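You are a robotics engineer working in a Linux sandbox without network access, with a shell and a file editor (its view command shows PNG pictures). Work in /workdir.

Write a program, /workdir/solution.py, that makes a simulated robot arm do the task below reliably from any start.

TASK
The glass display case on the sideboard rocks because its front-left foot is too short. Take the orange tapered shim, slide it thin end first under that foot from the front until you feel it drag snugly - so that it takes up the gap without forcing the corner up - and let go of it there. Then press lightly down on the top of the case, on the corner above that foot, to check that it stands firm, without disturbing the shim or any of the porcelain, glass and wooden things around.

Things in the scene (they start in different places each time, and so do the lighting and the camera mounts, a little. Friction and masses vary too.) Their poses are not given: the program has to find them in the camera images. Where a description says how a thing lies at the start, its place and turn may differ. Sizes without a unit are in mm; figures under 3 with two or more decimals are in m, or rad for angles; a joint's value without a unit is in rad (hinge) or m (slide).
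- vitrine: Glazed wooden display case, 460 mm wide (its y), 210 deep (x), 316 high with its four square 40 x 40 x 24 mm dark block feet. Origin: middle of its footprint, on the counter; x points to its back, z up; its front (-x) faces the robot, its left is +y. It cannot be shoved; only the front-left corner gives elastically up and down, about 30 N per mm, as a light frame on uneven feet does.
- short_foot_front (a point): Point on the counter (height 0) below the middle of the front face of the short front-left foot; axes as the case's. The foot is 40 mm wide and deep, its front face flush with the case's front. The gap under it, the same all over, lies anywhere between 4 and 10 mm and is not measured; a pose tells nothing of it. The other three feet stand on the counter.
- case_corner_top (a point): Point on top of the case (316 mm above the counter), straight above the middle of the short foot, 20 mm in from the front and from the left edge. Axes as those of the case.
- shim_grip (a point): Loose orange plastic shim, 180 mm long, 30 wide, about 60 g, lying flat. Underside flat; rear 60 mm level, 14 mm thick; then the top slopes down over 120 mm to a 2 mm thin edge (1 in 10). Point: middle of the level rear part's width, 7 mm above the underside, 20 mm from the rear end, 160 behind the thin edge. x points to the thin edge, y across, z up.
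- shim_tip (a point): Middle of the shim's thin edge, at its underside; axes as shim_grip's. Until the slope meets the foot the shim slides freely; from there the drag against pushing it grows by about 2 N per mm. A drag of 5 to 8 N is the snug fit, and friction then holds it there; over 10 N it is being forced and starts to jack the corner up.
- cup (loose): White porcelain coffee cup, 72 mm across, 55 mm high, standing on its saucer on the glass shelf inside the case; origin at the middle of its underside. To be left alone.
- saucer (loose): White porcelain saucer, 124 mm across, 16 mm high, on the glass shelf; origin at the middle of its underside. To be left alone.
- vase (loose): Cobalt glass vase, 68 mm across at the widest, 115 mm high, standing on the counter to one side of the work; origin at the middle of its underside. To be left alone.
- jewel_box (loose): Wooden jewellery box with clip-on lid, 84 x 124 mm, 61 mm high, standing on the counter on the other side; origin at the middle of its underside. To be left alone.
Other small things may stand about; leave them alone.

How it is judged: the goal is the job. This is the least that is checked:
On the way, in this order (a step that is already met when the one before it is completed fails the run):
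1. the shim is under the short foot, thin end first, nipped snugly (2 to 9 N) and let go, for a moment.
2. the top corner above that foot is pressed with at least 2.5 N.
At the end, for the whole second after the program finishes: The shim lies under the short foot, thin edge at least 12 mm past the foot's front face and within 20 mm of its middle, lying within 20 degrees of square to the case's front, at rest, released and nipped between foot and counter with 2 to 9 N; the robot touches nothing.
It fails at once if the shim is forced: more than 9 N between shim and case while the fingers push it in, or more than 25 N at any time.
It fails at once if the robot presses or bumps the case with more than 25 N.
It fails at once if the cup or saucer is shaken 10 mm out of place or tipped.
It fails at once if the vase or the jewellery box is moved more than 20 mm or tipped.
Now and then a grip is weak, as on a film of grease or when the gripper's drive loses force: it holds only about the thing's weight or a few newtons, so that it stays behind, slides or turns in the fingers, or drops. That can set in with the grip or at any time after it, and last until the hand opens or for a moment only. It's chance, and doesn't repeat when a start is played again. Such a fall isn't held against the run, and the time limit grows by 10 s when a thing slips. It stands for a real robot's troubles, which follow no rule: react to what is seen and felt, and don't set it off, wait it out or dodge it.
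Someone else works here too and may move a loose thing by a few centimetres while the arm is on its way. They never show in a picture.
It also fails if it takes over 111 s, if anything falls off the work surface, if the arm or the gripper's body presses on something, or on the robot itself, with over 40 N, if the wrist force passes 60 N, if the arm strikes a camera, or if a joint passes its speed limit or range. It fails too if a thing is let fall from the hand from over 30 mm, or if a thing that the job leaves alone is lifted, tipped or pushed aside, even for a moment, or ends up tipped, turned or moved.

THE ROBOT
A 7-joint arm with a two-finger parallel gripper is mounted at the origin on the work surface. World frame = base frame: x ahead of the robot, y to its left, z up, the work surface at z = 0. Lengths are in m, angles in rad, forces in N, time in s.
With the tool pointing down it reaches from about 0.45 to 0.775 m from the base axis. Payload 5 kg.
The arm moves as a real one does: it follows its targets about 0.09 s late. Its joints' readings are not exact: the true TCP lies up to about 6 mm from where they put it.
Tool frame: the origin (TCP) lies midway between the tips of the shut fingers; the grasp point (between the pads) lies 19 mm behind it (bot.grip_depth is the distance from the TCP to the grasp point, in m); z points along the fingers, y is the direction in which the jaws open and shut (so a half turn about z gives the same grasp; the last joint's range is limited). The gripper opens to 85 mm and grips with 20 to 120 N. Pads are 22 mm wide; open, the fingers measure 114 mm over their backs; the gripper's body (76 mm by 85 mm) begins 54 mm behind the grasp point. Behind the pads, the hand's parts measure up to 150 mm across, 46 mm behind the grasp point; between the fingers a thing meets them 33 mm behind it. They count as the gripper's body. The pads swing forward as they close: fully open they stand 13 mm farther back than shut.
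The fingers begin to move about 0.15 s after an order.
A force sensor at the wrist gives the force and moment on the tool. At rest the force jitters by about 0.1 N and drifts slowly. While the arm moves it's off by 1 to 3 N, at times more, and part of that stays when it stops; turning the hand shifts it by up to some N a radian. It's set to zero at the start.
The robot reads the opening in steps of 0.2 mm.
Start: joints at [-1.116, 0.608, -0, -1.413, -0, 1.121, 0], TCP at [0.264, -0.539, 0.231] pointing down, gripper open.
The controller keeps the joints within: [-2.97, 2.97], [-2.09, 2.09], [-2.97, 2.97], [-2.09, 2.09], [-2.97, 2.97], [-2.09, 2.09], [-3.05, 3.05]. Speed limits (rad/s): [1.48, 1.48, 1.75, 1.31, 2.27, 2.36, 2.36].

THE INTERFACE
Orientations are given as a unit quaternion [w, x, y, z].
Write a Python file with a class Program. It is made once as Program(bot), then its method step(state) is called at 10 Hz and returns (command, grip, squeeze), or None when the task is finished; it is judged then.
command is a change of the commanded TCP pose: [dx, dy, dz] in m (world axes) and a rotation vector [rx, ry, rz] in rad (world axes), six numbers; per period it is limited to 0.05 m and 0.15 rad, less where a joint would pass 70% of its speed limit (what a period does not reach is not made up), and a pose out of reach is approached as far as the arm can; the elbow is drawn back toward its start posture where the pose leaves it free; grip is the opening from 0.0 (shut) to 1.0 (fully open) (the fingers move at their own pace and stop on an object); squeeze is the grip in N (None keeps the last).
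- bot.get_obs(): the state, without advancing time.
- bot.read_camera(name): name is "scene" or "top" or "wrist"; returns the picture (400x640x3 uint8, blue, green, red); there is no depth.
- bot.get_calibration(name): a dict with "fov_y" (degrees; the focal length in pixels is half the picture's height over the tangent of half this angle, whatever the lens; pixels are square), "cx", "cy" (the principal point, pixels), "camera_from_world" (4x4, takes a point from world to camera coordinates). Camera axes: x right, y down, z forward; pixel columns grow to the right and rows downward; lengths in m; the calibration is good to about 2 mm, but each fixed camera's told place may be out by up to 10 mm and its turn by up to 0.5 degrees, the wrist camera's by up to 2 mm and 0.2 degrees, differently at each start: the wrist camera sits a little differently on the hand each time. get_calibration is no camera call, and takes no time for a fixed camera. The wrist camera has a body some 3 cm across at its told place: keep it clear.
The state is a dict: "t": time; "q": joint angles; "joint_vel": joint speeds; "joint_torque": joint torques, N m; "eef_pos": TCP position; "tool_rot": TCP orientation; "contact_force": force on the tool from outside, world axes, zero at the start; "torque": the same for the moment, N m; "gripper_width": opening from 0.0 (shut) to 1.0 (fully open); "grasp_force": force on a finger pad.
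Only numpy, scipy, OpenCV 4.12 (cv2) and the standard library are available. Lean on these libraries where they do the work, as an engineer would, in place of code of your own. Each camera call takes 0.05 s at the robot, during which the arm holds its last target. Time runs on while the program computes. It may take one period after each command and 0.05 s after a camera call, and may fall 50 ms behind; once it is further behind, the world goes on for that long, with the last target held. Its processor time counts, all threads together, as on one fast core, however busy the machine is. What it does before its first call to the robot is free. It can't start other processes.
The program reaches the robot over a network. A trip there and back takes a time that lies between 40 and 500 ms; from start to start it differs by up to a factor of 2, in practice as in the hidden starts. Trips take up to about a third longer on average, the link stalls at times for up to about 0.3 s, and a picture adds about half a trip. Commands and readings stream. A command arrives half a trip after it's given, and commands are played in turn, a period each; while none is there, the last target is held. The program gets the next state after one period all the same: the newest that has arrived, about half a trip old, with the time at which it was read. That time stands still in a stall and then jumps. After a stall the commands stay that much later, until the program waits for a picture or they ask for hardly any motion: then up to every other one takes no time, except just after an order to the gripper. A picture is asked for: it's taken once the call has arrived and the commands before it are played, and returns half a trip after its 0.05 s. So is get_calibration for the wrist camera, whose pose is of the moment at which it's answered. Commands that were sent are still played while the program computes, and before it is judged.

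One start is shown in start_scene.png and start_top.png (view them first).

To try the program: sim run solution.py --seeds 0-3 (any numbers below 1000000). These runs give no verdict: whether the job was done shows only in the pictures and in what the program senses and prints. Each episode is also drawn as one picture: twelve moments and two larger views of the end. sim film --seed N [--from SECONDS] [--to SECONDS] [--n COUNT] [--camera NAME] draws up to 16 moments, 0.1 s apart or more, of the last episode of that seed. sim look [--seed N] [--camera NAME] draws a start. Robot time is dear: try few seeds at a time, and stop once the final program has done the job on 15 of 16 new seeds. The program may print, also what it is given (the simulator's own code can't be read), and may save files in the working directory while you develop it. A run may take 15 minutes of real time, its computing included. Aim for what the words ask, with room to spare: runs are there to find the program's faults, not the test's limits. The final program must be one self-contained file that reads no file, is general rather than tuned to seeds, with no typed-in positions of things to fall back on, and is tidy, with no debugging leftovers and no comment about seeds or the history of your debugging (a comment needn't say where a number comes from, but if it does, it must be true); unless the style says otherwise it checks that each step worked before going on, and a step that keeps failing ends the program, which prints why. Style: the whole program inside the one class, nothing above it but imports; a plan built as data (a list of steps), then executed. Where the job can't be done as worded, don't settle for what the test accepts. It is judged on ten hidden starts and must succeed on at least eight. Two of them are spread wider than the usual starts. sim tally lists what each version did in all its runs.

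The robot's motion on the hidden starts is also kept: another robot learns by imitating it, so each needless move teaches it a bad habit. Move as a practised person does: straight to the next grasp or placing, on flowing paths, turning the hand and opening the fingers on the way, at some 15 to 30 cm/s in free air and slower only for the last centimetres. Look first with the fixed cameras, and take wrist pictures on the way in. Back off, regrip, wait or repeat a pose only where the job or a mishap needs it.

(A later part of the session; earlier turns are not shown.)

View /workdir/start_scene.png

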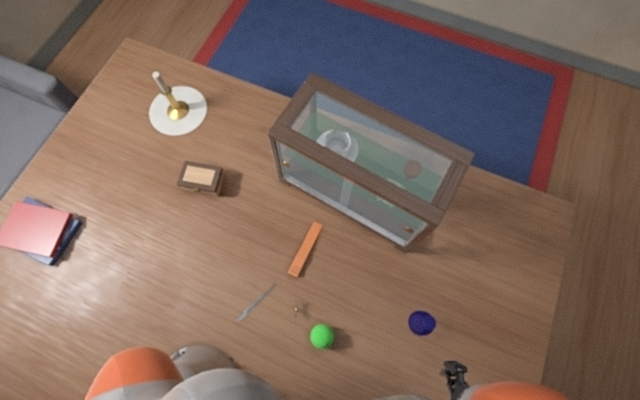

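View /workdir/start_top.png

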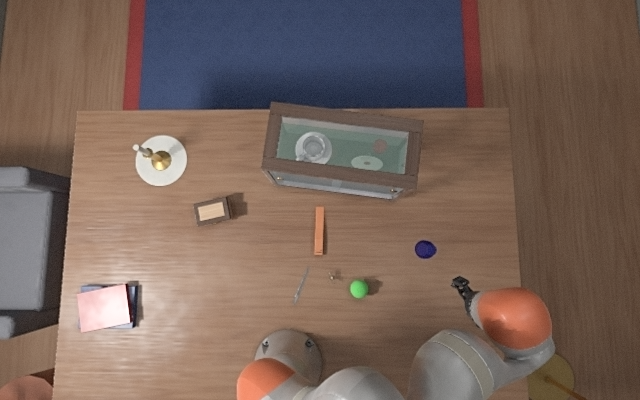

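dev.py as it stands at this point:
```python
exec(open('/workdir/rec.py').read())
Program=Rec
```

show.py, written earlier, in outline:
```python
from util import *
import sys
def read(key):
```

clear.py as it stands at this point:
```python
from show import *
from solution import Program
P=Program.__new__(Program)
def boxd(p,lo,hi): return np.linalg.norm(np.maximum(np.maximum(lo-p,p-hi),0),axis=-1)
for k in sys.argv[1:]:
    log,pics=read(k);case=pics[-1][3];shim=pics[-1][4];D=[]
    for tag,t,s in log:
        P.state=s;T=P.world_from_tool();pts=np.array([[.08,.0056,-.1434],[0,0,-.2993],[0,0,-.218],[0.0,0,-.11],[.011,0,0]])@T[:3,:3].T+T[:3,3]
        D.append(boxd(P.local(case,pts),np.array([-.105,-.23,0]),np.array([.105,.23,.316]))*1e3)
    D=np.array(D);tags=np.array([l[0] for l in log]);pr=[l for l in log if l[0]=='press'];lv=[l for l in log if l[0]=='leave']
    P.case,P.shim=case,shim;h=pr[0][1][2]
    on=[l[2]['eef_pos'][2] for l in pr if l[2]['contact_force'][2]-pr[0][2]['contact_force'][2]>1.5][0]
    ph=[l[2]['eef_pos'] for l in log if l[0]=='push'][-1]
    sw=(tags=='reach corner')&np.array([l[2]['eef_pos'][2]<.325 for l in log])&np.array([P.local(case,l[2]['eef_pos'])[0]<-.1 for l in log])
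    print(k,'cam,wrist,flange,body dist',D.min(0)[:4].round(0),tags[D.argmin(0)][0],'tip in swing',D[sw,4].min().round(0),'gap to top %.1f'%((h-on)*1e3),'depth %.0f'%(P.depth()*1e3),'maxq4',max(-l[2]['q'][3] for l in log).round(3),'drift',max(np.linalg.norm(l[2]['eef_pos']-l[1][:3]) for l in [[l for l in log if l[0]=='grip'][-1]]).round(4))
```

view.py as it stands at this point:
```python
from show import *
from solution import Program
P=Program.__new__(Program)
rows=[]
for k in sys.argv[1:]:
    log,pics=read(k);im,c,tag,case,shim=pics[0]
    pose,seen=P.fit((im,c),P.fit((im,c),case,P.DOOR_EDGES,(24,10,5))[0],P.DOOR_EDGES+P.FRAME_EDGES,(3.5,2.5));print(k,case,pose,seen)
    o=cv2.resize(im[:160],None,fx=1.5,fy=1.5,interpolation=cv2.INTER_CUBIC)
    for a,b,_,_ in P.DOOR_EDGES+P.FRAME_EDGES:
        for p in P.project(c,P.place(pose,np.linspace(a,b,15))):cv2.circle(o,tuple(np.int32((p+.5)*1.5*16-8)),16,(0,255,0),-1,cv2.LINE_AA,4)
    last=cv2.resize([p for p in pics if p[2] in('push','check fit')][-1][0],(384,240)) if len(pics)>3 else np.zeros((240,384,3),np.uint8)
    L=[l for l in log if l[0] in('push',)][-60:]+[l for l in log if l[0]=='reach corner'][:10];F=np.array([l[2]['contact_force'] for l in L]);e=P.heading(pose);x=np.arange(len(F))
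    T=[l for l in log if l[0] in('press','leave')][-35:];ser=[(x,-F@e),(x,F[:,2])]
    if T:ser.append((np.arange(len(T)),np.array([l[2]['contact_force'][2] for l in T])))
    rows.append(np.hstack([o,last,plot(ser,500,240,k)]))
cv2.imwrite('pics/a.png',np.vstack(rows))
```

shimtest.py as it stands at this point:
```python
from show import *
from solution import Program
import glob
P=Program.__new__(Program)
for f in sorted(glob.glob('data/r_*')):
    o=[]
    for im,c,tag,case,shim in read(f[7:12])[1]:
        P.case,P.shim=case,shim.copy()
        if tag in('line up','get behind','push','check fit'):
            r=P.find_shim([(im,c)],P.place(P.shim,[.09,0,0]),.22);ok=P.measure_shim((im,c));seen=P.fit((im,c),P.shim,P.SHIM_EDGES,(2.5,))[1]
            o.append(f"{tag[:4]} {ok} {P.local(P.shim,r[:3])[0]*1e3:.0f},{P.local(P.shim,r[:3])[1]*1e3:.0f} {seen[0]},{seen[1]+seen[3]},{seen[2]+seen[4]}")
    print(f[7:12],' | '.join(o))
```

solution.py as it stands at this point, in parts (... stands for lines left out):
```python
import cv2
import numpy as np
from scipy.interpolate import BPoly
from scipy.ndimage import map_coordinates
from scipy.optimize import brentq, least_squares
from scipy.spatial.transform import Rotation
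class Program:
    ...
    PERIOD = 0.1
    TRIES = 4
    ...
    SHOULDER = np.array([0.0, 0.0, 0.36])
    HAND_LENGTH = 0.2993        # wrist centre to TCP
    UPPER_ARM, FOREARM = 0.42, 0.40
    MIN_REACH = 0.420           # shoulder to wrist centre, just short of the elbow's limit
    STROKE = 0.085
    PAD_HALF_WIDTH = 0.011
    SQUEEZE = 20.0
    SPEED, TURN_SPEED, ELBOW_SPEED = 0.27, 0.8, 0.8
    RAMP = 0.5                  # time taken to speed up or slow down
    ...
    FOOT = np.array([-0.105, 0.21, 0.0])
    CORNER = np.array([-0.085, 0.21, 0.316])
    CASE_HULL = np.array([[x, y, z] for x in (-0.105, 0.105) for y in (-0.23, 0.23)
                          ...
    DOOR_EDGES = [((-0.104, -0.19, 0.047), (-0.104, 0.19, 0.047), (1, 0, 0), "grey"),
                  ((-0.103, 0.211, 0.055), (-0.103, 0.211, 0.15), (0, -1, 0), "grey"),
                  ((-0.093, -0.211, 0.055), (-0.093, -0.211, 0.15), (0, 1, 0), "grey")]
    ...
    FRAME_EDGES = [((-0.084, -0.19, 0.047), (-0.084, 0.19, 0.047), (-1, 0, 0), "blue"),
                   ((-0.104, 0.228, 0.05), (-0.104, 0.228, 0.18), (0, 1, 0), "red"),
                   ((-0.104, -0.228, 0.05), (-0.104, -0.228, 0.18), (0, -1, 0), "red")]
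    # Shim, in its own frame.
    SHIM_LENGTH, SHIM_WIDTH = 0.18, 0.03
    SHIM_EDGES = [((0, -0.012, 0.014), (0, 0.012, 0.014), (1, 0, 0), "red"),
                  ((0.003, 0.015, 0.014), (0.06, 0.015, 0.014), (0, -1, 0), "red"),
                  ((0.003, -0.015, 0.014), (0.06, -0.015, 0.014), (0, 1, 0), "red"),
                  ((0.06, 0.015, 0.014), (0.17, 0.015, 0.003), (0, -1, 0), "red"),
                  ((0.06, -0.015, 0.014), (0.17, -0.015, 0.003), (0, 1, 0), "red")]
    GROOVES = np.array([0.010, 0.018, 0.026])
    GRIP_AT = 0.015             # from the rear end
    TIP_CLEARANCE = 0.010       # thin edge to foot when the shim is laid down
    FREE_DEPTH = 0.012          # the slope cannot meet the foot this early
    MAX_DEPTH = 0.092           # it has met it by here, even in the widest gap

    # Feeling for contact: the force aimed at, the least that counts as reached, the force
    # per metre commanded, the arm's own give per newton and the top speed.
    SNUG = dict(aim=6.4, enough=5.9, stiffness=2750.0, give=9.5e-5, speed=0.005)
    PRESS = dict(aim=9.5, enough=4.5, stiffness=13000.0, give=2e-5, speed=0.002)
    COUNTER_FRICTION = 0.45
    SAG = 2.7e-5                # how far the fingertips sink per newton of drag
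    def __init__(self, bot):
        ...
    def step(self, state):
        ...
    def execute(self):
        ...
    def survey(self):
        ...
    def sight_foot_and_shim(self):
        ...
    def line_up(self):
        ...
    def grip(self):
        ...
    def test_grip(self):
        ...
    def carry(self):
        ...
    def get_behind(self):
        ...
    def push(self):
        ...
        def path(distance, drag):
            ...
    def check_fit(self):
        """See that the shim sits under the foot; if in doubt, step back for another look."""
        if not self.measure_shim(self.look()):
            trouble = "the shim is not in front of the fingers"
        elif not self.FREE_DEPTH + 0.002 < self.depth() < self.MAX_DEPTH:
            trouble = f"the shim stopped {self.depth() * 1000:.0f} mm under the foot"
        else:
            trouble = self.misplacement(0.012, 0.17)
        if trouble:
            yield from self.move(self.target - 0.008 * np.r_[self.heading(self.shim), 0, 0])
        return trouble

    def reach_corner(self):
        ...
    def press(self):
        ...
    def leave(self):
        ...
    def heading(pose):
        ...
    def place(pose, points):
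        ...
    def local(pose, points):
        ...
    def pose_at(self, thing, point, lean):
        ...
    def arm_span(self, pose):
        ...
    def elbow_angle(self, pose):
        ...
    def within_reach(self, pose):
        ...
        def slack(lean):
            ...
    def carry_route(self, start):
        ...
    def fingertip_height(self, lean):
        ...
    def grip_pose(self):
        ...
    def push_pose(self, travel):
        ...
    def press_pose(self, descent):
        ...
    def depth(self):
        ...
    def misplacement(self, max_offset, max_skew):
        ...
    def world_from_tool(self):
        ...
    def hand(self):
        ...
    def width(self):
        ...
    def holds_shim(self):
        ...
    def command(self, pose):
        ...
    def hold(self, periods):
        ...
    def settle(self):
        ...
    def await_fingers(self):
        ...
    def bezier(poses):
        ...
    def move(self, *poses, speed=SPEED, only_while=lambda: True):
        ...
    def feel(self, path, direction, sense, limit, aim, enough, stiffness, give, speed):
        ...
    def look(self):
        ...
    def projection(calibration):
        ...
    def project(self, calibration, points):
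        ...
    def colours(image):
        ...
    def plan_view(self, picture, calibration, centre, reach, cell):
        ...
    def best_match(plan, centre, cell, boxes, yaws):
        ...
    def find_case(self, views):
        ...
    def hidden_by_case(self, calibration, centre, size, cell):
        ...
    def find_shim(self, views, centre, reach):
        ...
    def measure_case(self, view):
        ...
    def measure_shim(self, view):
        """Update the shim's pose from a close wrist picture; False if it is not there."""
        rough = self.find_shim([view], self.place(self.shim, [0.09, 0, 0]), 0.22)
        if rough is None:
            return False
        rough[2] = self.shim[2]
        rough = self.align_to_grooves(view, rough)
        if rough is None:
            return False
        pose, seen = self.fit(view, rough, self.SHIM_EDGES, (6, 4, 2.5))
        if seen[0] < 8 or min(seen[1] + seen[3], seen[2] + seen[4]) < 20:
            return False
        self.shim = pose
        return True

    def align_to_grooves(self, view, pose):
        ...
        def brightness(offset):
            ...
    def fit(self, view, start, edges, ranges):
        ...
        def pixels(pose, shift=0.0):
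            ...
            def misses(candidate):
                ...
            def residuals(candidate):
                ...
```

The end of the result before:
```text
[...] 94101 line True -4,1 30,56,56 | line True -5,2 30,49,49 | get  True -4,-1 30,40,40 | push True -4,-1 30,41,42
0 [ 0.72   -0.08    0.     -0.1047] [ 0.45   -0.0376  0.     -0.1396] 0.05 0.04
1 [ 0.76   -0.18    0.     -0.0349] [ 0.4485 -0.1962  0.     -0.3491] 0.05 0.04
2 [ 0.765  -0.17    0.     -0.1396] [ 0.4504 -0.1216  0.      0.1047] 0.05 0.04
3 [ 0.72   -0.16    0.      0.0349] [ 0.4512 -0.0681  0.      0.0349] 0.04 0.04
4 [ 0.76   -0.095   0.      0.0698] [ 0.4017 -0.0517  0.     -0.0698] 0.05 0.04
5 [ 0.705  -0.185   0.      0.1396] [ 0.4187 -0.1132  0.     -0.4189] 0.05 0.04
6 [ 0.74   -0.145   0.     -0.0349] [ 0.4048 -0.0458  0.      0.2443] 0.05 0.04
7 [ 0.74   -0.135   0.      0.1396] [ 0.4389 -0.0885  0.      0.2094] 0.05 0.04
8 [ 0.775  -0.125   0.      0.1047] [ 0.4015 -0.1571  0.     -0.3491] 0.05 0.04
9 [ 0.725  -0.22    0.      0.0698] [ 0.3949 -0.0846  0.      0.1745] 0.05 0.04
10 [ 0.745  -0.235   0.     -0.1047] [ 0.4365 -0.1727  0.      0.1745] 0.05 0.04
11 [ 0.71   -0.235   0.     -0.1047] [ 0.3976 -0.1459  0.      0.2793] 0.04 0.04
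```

```bash
cd /workdir; sed -i 's/{seen\[0\]},{seen\[1\]+seen\[3\]},{seen\[2\]+seen\[4\]}/{seen[5:].sum()} x{P.shim[0]*1e3:.1f} z{P.shim[2]*1e3:.1f}/; s/ {P.local(P.shim,r\[:3\])\[0\].*:.0f} {seen/ {seen/' shimtest.py; python3 shimtest.py | cut -c1-150
python3 - <<'E'
s=open('solution.py').read()
def rep(a,b):
    global s
    assert s.count(a)==1,(a,s.count(a)); s=s.replace(a,b)
rep('''    GROOVES = np.array([0.010, 0.018, 0.026])
''','''    GROOVES = np.array([0.010, 0.018, 0.026])
    SHIM_EDGES += [((x + 0.0009 * side, -0.01, 0.014), (x + 0.0009 * side, 0.01, 0.014),
                    (side, 0, 0), "red") for x in GROOVES[::2] for side in (-1, 1)]
''')
rep("if seen[0] < 8 or min(seen[1] + seen[3], seen[2] + seen[4]) < 20:","left, right, grooves = seen[1] + seen[3], seen[2] + seen[4], seen[5:].sum()\n        if min(left, right) < 15 or grooves < 50:")
open('solution.py','w').write(s)
E
python3 shimtest.py | cut -c1-150
```

```text
01935 line True 0 x424.3 z0.8 | get  True 0 x387.7 z1.6
08472 line True 0 x441.2 z4.0 | get  True 0 x407.7 z4.4 | line True 0 x408.5 z4.7 | get  True 0 x407.3 z4.4 | push True 0 x454.4 z4.5 | push True 0 x4
08571 line True 0 x401.7 z2.0 | get  True 0 x451.4 z3.0 | chec True 0 x527.9 z3.6
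11609 line True 0 x443.7 z3.4 | get  True 0 x417.8 z4.0 | chec True 0 x463.8 z4.2
29936 line True 0 x461.6 z2.4 | line True 0 x462.4 z4.0 | get  True 0 x492.2 z3.6
31805 line True 0 x401.1 z4.2 | get  True 0 x448.6 z5.1 | push True 0 x515.0 z5.4
35918 line True 0 x429.5 z1.9 | line True 0 x431.0 z2.9 | get  True 0 x466.1 z2.4 | push True 0 x518.3 z2.7
46256 line True 0 x401.3 z2.7 | line True 0 x401.5 z3.8 | get  True 0 x456.5 z3.8 | push True 0 x493.5 z4.0
87865 line True 0 x452.4 z3.1 | get  True 0 x453.3 z4.0
92351 line True 0 x403.1 z1.9 | get  True 0 x439.9 z2.7 | line True 0 x440.7 z3.1 | get  True 0 x439.2 z2.7 | push True 0 x493.4 z3.0 | push True 0 x4
94101 line True 0 x373.3 z2.1 | line True 0 x372.8 z3.7 | get  True 0 x414.9 z4.1 | push True 0 x501.9 z4.3
01935 line True 120 x424.5 z1.1 | get  True 120 x387.8 z1.7
08472 line True 120 x440.7 z3.9 | get  True 120 x407.9 z4.6 | line True 120 x408.3 z4.6 | get  True 120 x407.5 z4.5 | push True 120 x454.2 z4.4 | push
08571 line True 120 x401.4 z1.8 | get  True 120 x451.4 z3.0 | chec True 120 x527.5 z3.2
11609 line True 120 x443.3 z3.2 | get  True 120 x417.9 z4.1 | chec True 120 x463.9 z4.2
29936 line True 120 x461.4 z2.2 | line True 120 x462.0 z3.7 | get  True 120 x492.2 z3.5
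31805 line True 120 x401.2 z4.4 | get  True 120 x448.8 z5.3 | push True 120 x515.1 z5.6
35918 line True 120 x428.8 z2.0 | line True 120 x430.6 z2.6 | get  True 120 x466.3 z2.7 | push True 120 x518.3 z2.9
46256 line True 120 x401.5 z2.9 | line True 120 x401.7 z4.2 | get  True 120 x456.8 z4.4 | push True 120 x493.5 z4.2
87865 line True 120 x452.2 z2.9 | get  True 120 x453.2 z4.0
92351 line True 120 x402.7 z1.5 | get  True 120 x439.8 z2.7 | line True 120 x440.5 z3.0 | get  True 120 x439.1 z2.6 | push True 120 x493.4 z3.1 | push
94101 line True 120 x372.5 z2.0 | line True 120 x372.2 z3.5 | get  True 120 x414.5 z3.9 | push True 120 x501.7 z4.3
```

```bash
cd /workdir; python3 - <<'E'
s=open('solution.py').read()
a='''[self.heading(self.shim), 0, 0])
        return trouble
'''
assert a in s
s=s.replace(a,'''[self.heading(self.shim), 0, 0])
            return trouble
        print(f"The thin edge is {self.depth() * 1000:.0f} mm past the foot's front face.")
''')
open('solution.py','w').write(s)
E
awk 'length>100{print FILENAME": "FNR}' solution.py; sim run solution.py --seeds 100-103
```

```text
solution.py: 623
solution.py: 627
solution.py: 643
seed 100: ran (29.82 s, 0.33 s of it while the program computed)
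  peaks (forces smoothed over 0.04 s; joint_speed as a share of its limit): {'wrist_N': 9.22, 'joint_speed': 0.58}
  printed:
    Snug at 5.9 N of drag.
    The thin edge is 46 mm past the foot's front face.
    The corner stands firm: 0.3 mm of give under 7.8 N.
    Done.
seed 101: ran (33.47 s, 0.33 s of it while the program computed)
  peaks (forces smoothed over 0.04 s; joint_speed as a share of its limit): {'wrist_N': 7.84, 'joint_speed': 0.58}
  printed:
    Snug at 6.2 N of drag.
    The thin edge is 52 mm past the foot's front face.
    The corner stands firm: 0.3 mm of give under 7.6 N.
    Done.
seed 102: ran (33.12 s, 0.16 s of it while the program computed)
  peaks (forces smoothed over 0.04 s; joint_speed as a share of its limit): {'wrist_N': 8.05, 'joint_speed': 0.61}; upsets: ['shim was moved 26 mm at 4.0 s']
  printed:
    Snug at 6.3 N of drag.
    The thin edge is 58 mm past the foot's front face.
    The corner stands firm: 0.2 mm of give under 7.2 N.
    Done.
seed 103: ran (31.49 s, 0.33 s of it while the program computed)
  peaks (forces smoothed over 0.04 s; joint_speed as a share of its limit): {'wrist_N': 7.69, 'joint_speed': 0.59}; upsets: ['shim was moved 18 mm at 3.6 s']
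  printed:
    Snug at 6.0 N of drag.
    The thin edge is 53 mm past the foot's front face.
    The corner stands firm: 0.3 mm of give under 7.6 N.
    Done.
seed 100 drawn, picture: /workdir/pics/film_31_100.png
seed 101 drawn, picture: /workdir/pics/film_31_101.png
seed 102 drawn, picture: /workdir/pics/film_31_102.png
seed 103 drawn, picture: /workdir/pics/film_31_103.png
4 run
```

```bash
cd /workdir; wc -l solution.py; sim run solution.py --seeds 104-109 | grep -v -e drawn -e printed
```

View /workdir/pics/film_31_102.png

```text
647 solution.py
seed 104: ran (38.19 s, 0.28 s of it while the program computed)
  peaks (forces smoothed over 0.04 s; joint_speed as a share of its limit): {'wrist_N': 8.42, 'joint_speed': 0.6}
    Snug at 6.0 N of drag.
    The thin edge is 64 mm past the foot's front face.
    The corner stands firm: 0.3 mm of give under 7.4 N.
    Done.
seed 105: ran (39.41 s, 0.18 s of it while the program computed)
  peaks (forces smoothed over 0.04 s; joint_speed as a share of its limit): {'wrist_N': 7.55, 'joint_speed': 0.61}; upsets: ['shim was moved 29 mm at 4.4 s']
    Snug at 6.1 N of drag.
    The thin edge is 79 mm past the foot's front face.
    The corner stands firm: 0.3 mm of give under 6.7 N.
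    Done.
seed 106: ran (27.79 s, 0.33 s of it while the program computed)
  peaks (forces smoothed over 0.04 s; joint_speed as a share of its limit): {'wrist_N': 10.41, 'joint_speed': 0.61}
    Snug at 6.1 N of drag.
    The thin edge is 23 mm past the foot's front face.
    The corner stands firm: 0.3 mm of give under 7.2 N.
    Done.
seed 107: ran (29.37 s, 0.33 s of it while the program computed)
  peaks (forces smoothed over 0.04 s; joint_speed as a share of its limit): {'wrist_N': 8.26, 'joint_speed': 0.59}
    Snug at 6.1 N of drag.
    The thin edge is 37 mm past the foot's front face.
    The corner stands firm: 0.3 mm of give under 7.7 N.
    Done.
seed 108: ran (29.97 s, 0.23 s of it while the program computed)
  peaks (forces smoothed over 0.04 s; joint_speed as a share of its limit): {'wrist_N': 11.7, 'joint_speed': 0.6}; upsets: ['shim was moved 27 mm at 3.0 s']
    Snug at 5.9 N of drag.
    The thin edge is 28 mm past the foot's front face.
    The corner stands firm: 0.3 mm of give under 7.3 N.
    Done.
seed 109: ran (38.18 s, 0.22 s of it while the program computed)
  peaks (forces smoothed over 0.04 s; joint_speed as a share of its limit): {'wrist_N': 8.08, 'joint_speed': 0.6}
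    Snug at 5.9 N of drag.
    The thin edge is 68 mm past the foot's front face.
    The corner stands firm: 0.3 mm of give under 7.3 N.
    Done.
6 run
```

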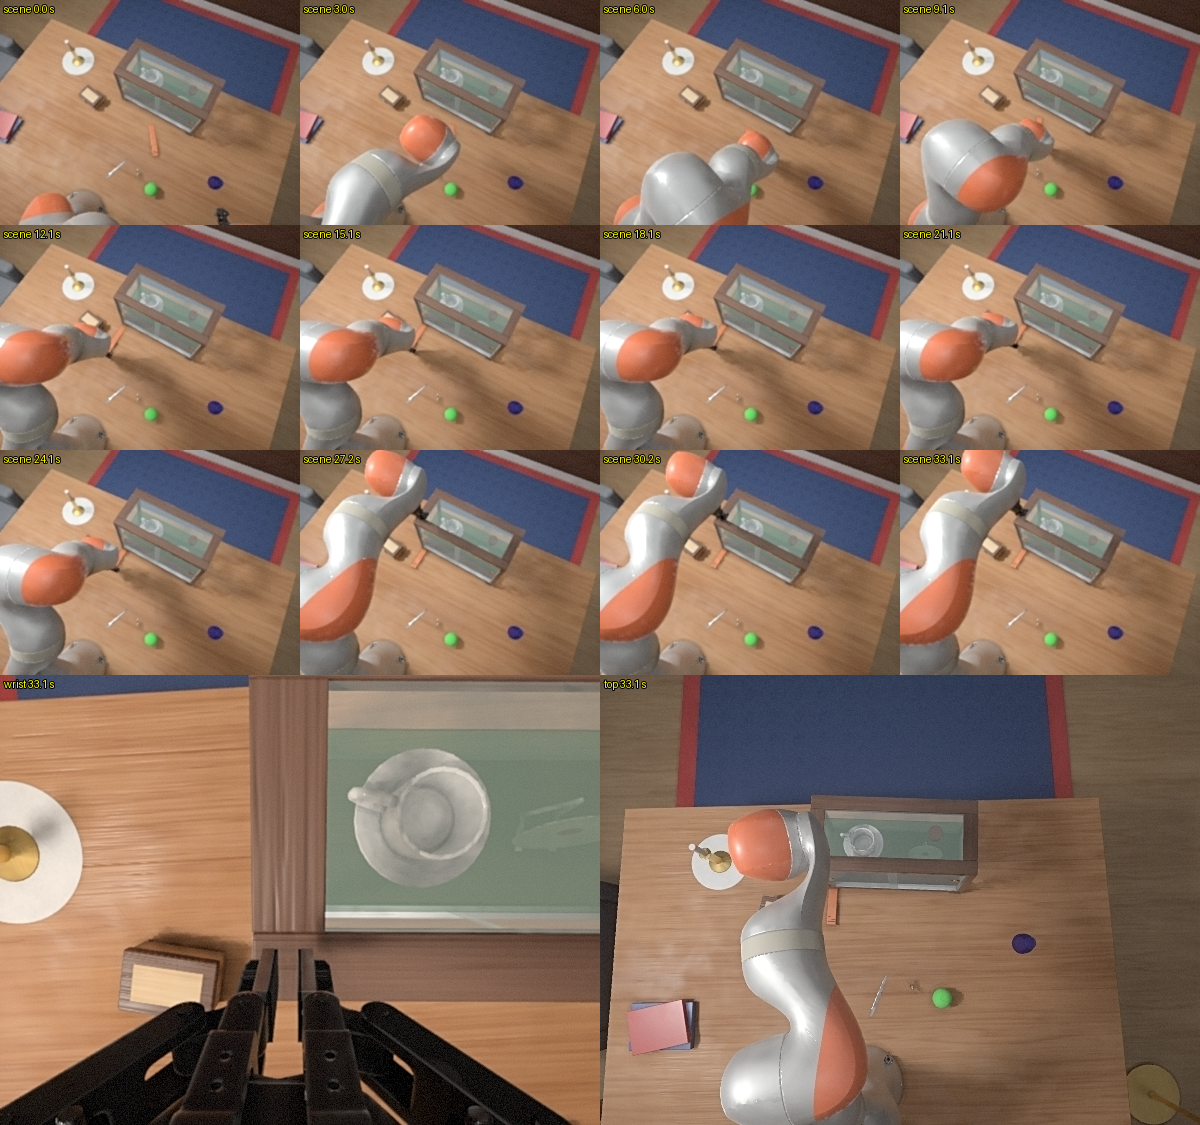

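```bash
cd /workdir; sim run dev.py --seeds 108 | sed 's/ case \[[^]]*\]//' | tee o.txt | head -3; cat > tr.py <<'E'
from show import *
for k in sys.argv[1:]:
    log,_=read(k);F=np.array([l[2]['contact_force'] for l in log])
    for t in dict.fromkeys(l[0] for l in log):
        f=F[[l[0]==t for l in log]];print(t,f[np.linalg.norm(f,axis=1).argmax()].round(1),end='; ')
    f=F[[l[0]=='push' for l in log]];print();print(f[-26:].T.round(1))
E
python3 tr.py $(grep key o.txt | awk '{print $2}'); python3 clear.py $(grep key o.txt | awk '{print $2}')
```

```text
seed 108: ran (29.5 s, 0.21 s of it while the program computed)
  peaks (forces smoothed over 0.04 s; joint_speed as a share of its limit): {'wrist_N': 11.18, 'joint_speed': 0.6}; upsets: ['shim was moved 27 mm at 3.0 s']
  printed:
 [ 0.  -0.  -0.2]; sight [-0.1 -2.7  0.1]; line up [1.  0.3 1.9]; grip [-1.4  0.3  7.5]; carry [-1.4  0.   7.5]; get behind [ 0.2  0.9 -1.1]; push [-9.   0.1  6.2]; reach corner [-8.4  0.4  3.3]; press [-2.5  0.1  7.1]; leave [-2.5 -0.1  7.5]; 
[[-1.1 -1.1 -1.1 -1.  -0.9 -1.4 -1.2 -1.8 -3.3 -5.3 -6.3 -7.5 -8.6 -9.  -8.7 -8.4 -7.9 -8.  -8.1 -8.2 -8.6 -8.5 -8.1 -8.4 -8.5 -8.6]
 [-0.4 -0.5 -0.5  0.1 -0.4 -0.4 -0.   0.  -0.2  0.1  0.  -0.2  0.2  0.1  0.3  0.3  0.4  0.2  0.1  0.2  0.3 -0.   0.1  0.5  0.4  0.4]
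 [ 0.7  0.7  0.8  1.   0.7  1.1  0.9  1.3  2.4  4.3  5.   5.3  6.7  6.2  5.8  5.2  4.6  3.8  3.7  3.9  4.4  4.3  3.5  3.7  3.7  3.8]]
20808 cam,wrist,flange,body dist [ 87. 174. 170. 111.] reach corner tip in swing 124.0 gap to top 4.9 depth 32 maxq4 2.06 drift 0.0001
```

```bash
cd /workdir; cat o.txt | sed -n 4,18p; python3 - <<'E'
from show import *
import glob
from solution import Program
P=Program.__new__(Program)
for fn in sorted(glob.glob('data/r_*')):
    f=open(fn,'rb');L=[]
    try:
        while 1:L.append(pickle.load(f))
    except EOFError:pass
    o=[]
    for i,l in enumerate(L):
        if l[0]=='pic' and l[3] in('sight','line up'):
            C=np.array([.08,.0056,-.1434]);from scipy.spatial.transform import Rotation as R
            t=L[i-1][2];eye=R.from_euler('ZYX',[t[3],-t[4],np.pi]).apply(C)+t[:3]
            o.append((np.linalg.inv(l[2]['camera_from_world'])[:3,3]-eye)*1e3)
    print(fn[7:12],*[x.round(1) for x in o])
log,pics=read('20808');im,c,_,case,_=pics[0];P.case=case;p=P.measure_case((im,c));print(case,p,P.fit((im,c),p,P.DOOR_EDGES+P.FRAME_EDGES,(2.5,))[1])
E
python3 view.py 20808
```

View /workdir/pics/a.png

```text
    key 20808
    survey 0.1-0.1 shim [ 0.3811 -0.195   0.      0.    ] 
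    sight 0.1-3.5 shim [ 0.3662 -0.2095  0.0019 -0.0136] 
    line up 3.5-5.4 shim [ 0.367  -0.2138  0.0015  0.0033] 
    grip 5.4-7.2 shim [ 0.367  -0.2138  0.0015  0.0033] 
    test grip 7.2-7.2 shim [ 0.367  -0.2138  0.0015  0.0033] 
    carry 7.2-9.1 shim [ 0.4587  0.0182  0.0015 -0.0485] 
    get behind 9.1-11.3 shim [ 0.4587  0.0176  0.0027 -0.0465] 
    Snug at 6.2 N of drag.
    push 11.3-18.9 shim [ 0.5007  0.0156  0.0027 -0.0465] 
    The thin edge is 28 mm past the foot's front face.
    check fit 18.9-19.3 shim [ 0.4969  0.0157  0.0028 -0.0473] 
    reach corner 19.3-22.3 shim [ 0.4969  0.0157  0.0028 -0.0473] 
    The corner stands firm: 0.3 mm of give under 7.1 N.
    press 22.3-26.7 shim [ 0.4969  0.0157  0.0028 -0.0473] 
01935 [ 0. -0.  0.] [-0. -0.  0.]
08472 [-0.  -0.1  0.1] [0.  0.  0.1] [-0. -0.  0.]
08571 [ 0.  -0.   0.1] [ 0. -0.  0.]
11609 [ 0.  -0.   0.1] [ 0. -0.  0.]
20808 [ 0.  -0.   0.1] [0. 0. 0.]
29936 [-0.  -0.   0.1] [ 0. -0.  0.] [0.  0.  0.1]
31805 [ 0. -0.  0.] [0.  0.  0.1]
35918 [ 0.  -0.   0.1] [ 0.  -0.   0.1] [ 0.  -0.   0.1]
46256 [ 0. -0.  0.] [-0. -0.  0.] [ 0. -0.  0.]
87865 [ 0.  -0.   0.1] [-0.  -0.   0.1]
92351 [-0.  -0.1  0.1] [0.  0.  0.1] [-0. -0.  0.]
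94101 [ 0. -0.  0.] [ 0. -0.  0.] [0. 0. 0.]
[ 0.74   -0.205   0.     -0.0349] [ 0.7431 -0.2059  0.0019 -0.0485] [30 30 30 30 26 30]
20808 [ 0.74   -0.205   0.     -0.0349] [ 0.7431 -0.2059  0.0019 -0.0485] [30 30 30 30 26 30]
```

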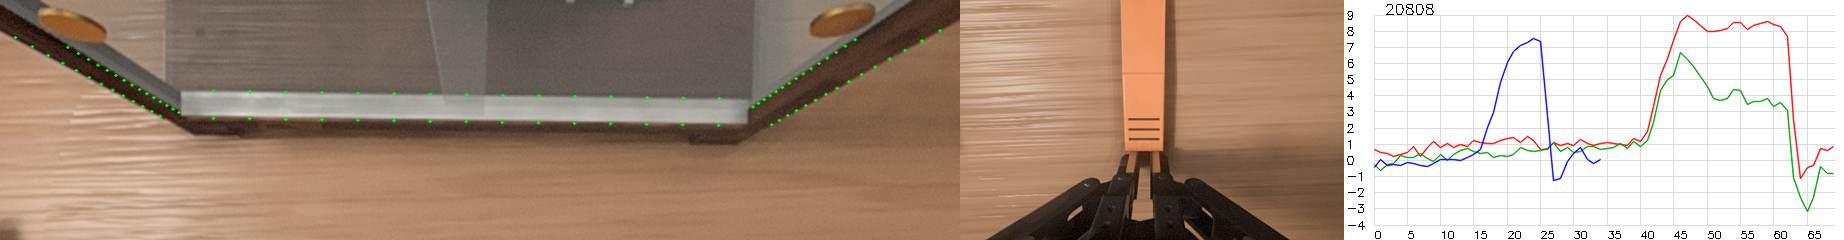

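```bash
cd /workdir; sim run solution.py --seeds 110-115 | grep -v -e drawn -e printed; python3 - <<'E'
import cv2,glob,numpy as np
T=[]
for s in range(100,116):
    f=sorted(glob.glob(f'pics/film_*_{s}.png'))[0];im=cv2.imread(f)
    t=np.hstack([cv2.resize(im[0:225,0:300],(240,180)),cv2.resize(im[450:675,900:1200],(240,180))]);t=np.vstack([t,cv2.resize(im[675:,:],(480,180))])
    cv2.putText(t,str(s),(200,30),0,.7,(255,255,255),2);T.append(t)
cv2.imwrite('pics/a.png',np.vstack([np.hstack(T[i:i+4]) for i in range(0,16,4)]))
E
sim tally
```

View /workdir/pics/a.png

```text
seed 110: ran (34.53 s, 0.34 s of it while the program computed)
  peaks (forces smoothed over 0.04 s; joint_speed as a share of its limit): {'wrist_N': 8.63, 'joint_speed': 0.61}
    Snug at 6.3 N of drag.
    The thin edge is 54 mm past the foot's front face.
    The corner stands firm: 0.2 mm of give under 7.7 N.
    Done.
seed 111: ran (33.17 s, 0.28 s of it while the program computed)
  peaks (forces smoothed over 0.04 s; joint_speed as a share of its limit): {'wrist_N': 8.35, 'joint_speed': 0.59}
    Snug at 6.5 N of drag.
    The thin edge is 39 mm past the foot's front face.
    The corner stands firm: 0.3 mm of give under 7.8 N.
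    Done.
seed 112: ran (31.88 s, 0.28 s of it while the program computed)
  peaks (forces smoothed over 0.04 s; joint_speed as a share of its limit): {'wrist_N': 8.79, 'joint_speed': 0.59}
    Snug at 6.3 N of drag.
    The thin edge is 48 mm past the foot's front face.
    The corner stands firm: 0.2 mm of give under 7.4 N.
    Done.
seed 113: ran (29.24 s, 0.33 s of it while the program computed)
  peaks (forces smoothed over 0.04 s; joint_speed as a share of its limit): {'wrist_N': 12.26, 'joint_speed': 0.6}
    Snug at 6.1 N of drag.
    The thin edge is 29 mm past the foot's front face.
    The corner stands firm: 0.3 mm of give under 7.8 N.
    Done.
seed 114: ran (38.18 s, 0.26 s of it while the program computed)
  peaks (forces smoothed over 0.04 s; joint_speed as a share of its limit): {'wrist_N': 8.03, 'joint_speed': 0.6}
    Snug at 6.1 N of drag.
    The thin edge is 66 mm past the foot's front face.
    The corner stands firm: 0.3 mm of give under 7.3 N.
    Done.
seed 115: ran (30.02 s, 0.28 s of it while the program computed)
  peaks (forces smoothed over 0.04 s; joint_speed as a share of its limit): {'wrist_N': 8.59, 'joint_speed': 0.59}
    Snug at 6.1 N of drag.
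    The thin edge is 40 mm past the foot's front face.
    The corner stands firm: 0.3 mm of give under 7.9 N.
    Done.
6 run
version 1, probe.py: 2 runs, on seeds 0-1; peak wrist force 0 N, highest fall 0 mm, largest shift of a thing to be left alone 0 mm
version 2, probe.py: 10 runs, on seeds 2-11; peak wrist force 0 N, highest fall 0 mm, largest shift of a thing to be left alone 0 mm
version 3, exp.py: 1 runs, on seeds 4; peak wrist force 60 N, highest fall 0 mm, largest shift of a thing to be left alone 0 mm
version 4, exp.py: 1 runs, on seeds 1; peak wrist force 61 N, highest fall 0 mm, largest shift of a thing to be left alone 0 mm
version 5, exp2.py: 2 runs, on seeds 1-2; peak wrist force 70 N, highest fall 0 mm, largest shift of a thing to be left alone 0 mm
version 6, exp2.py: 2 runs, on seeds 1,4; peak wrist force 8 N, highest fall 0 mm, largest shift of a thing to be left alone 0 mm
version 7, dev.py: 7 runs, on seeds 5-9,108; peak wrist force 11 N, highest fall 0 mm, largest shift of a thing to be left alone 0 mm
version 8, exp3.py: 1 runs, on seeds 10; peak wrist force 8 N, highest fall 0 mm, largest shift of a thing to be left alone 0 mm
version 9, exp3.py: 2 runs, on seeds 3,11; peak wrist force 10 N, highest fall 0 mm, largest shift of a thing to be left alone 0 mm
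version 10, solution.py as it stands: 16 runs, on seeds 100-115; peak wrist force 12 N, highest fall 0 mm, largest shift of a thing to be left alone 0 mm
```

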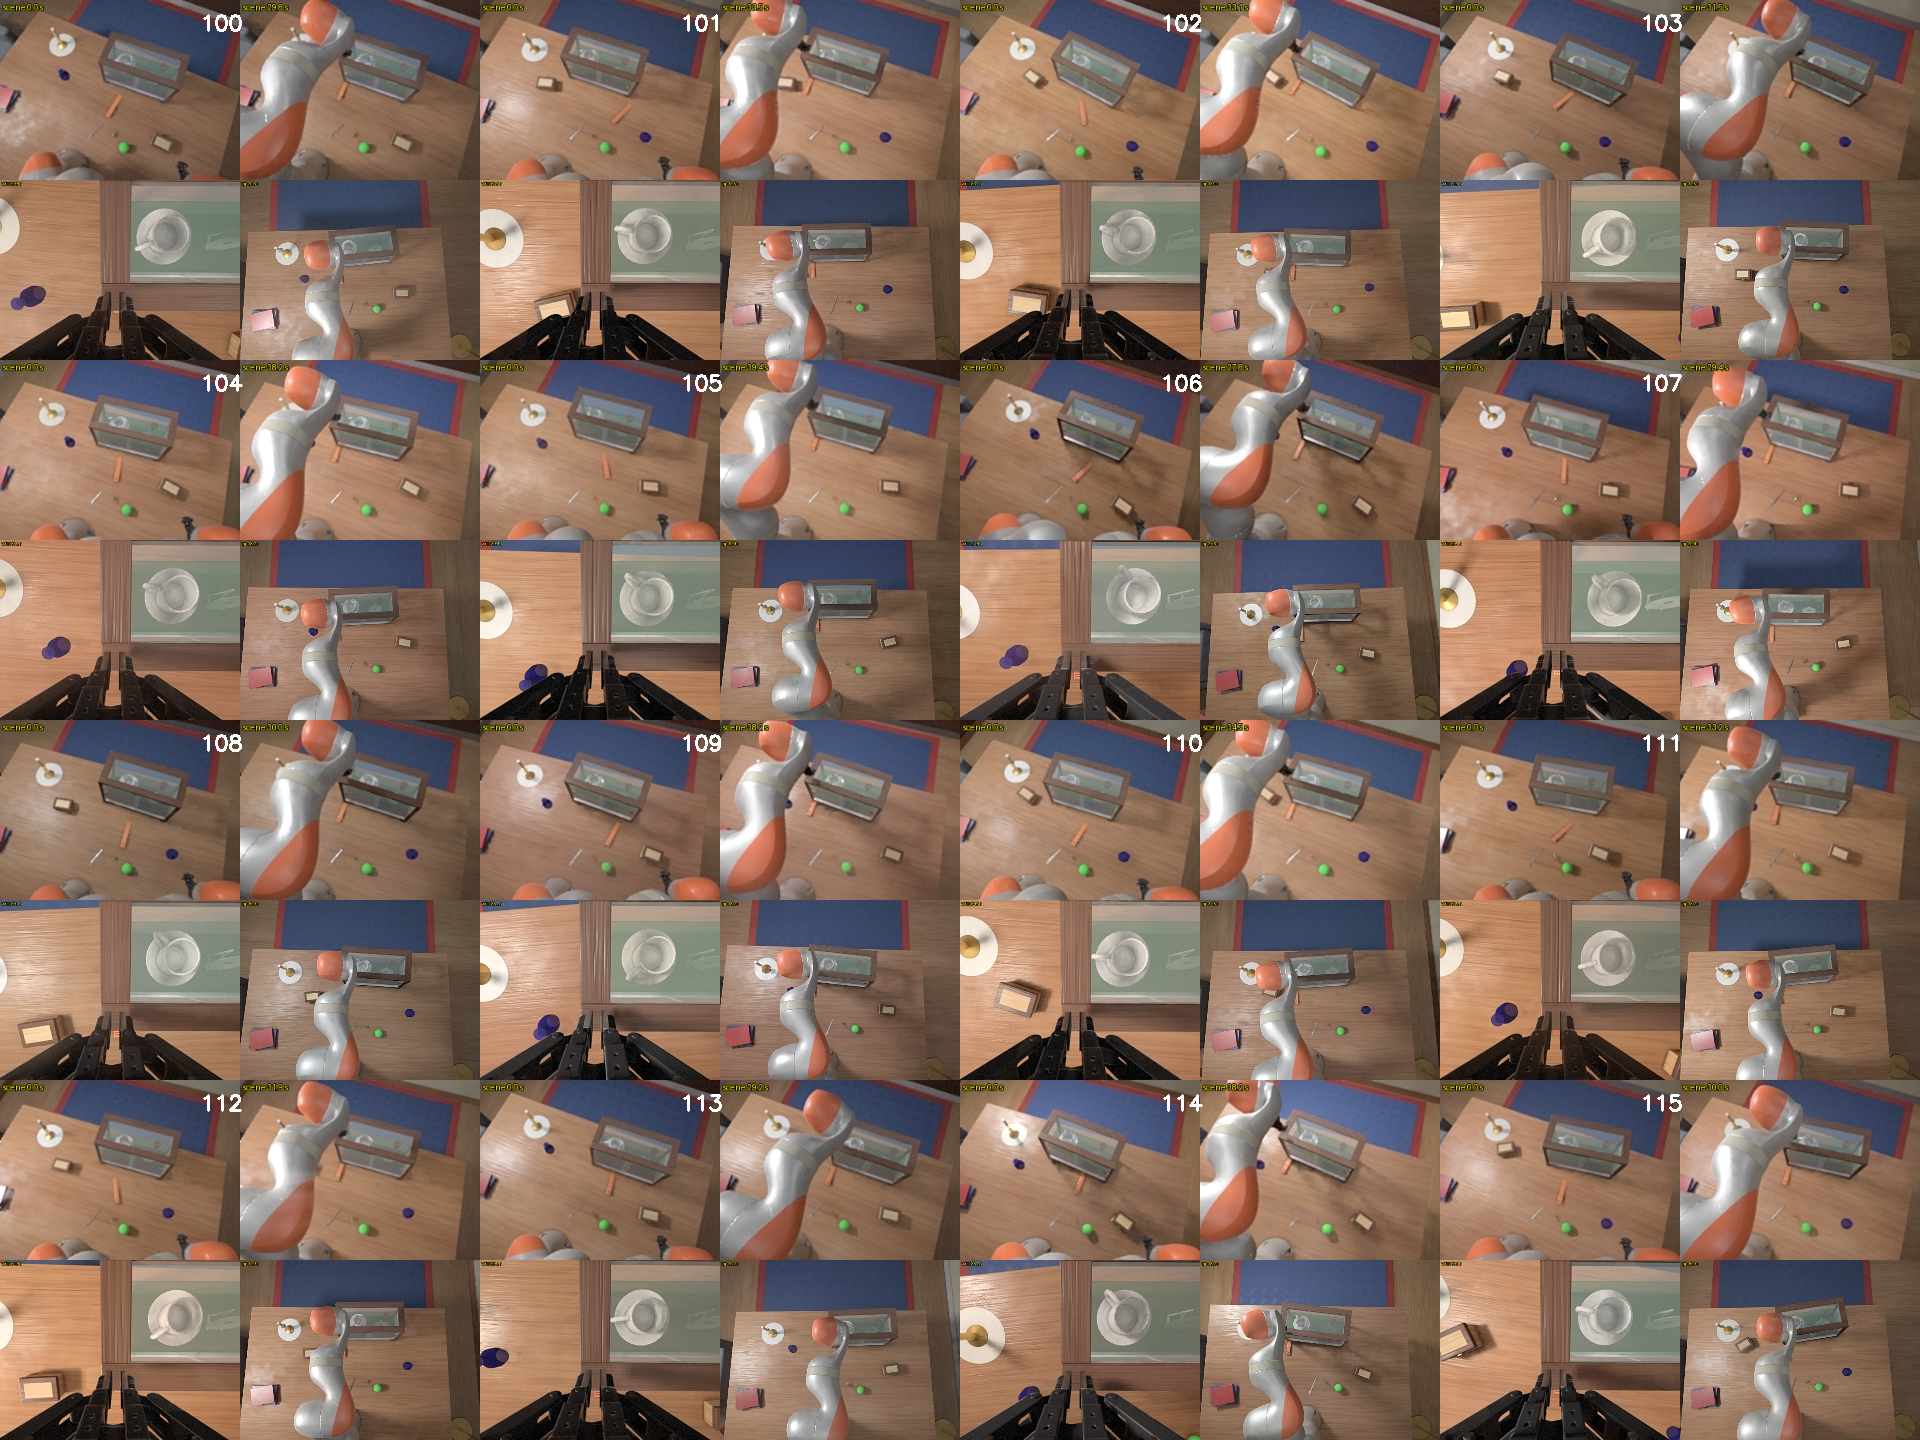

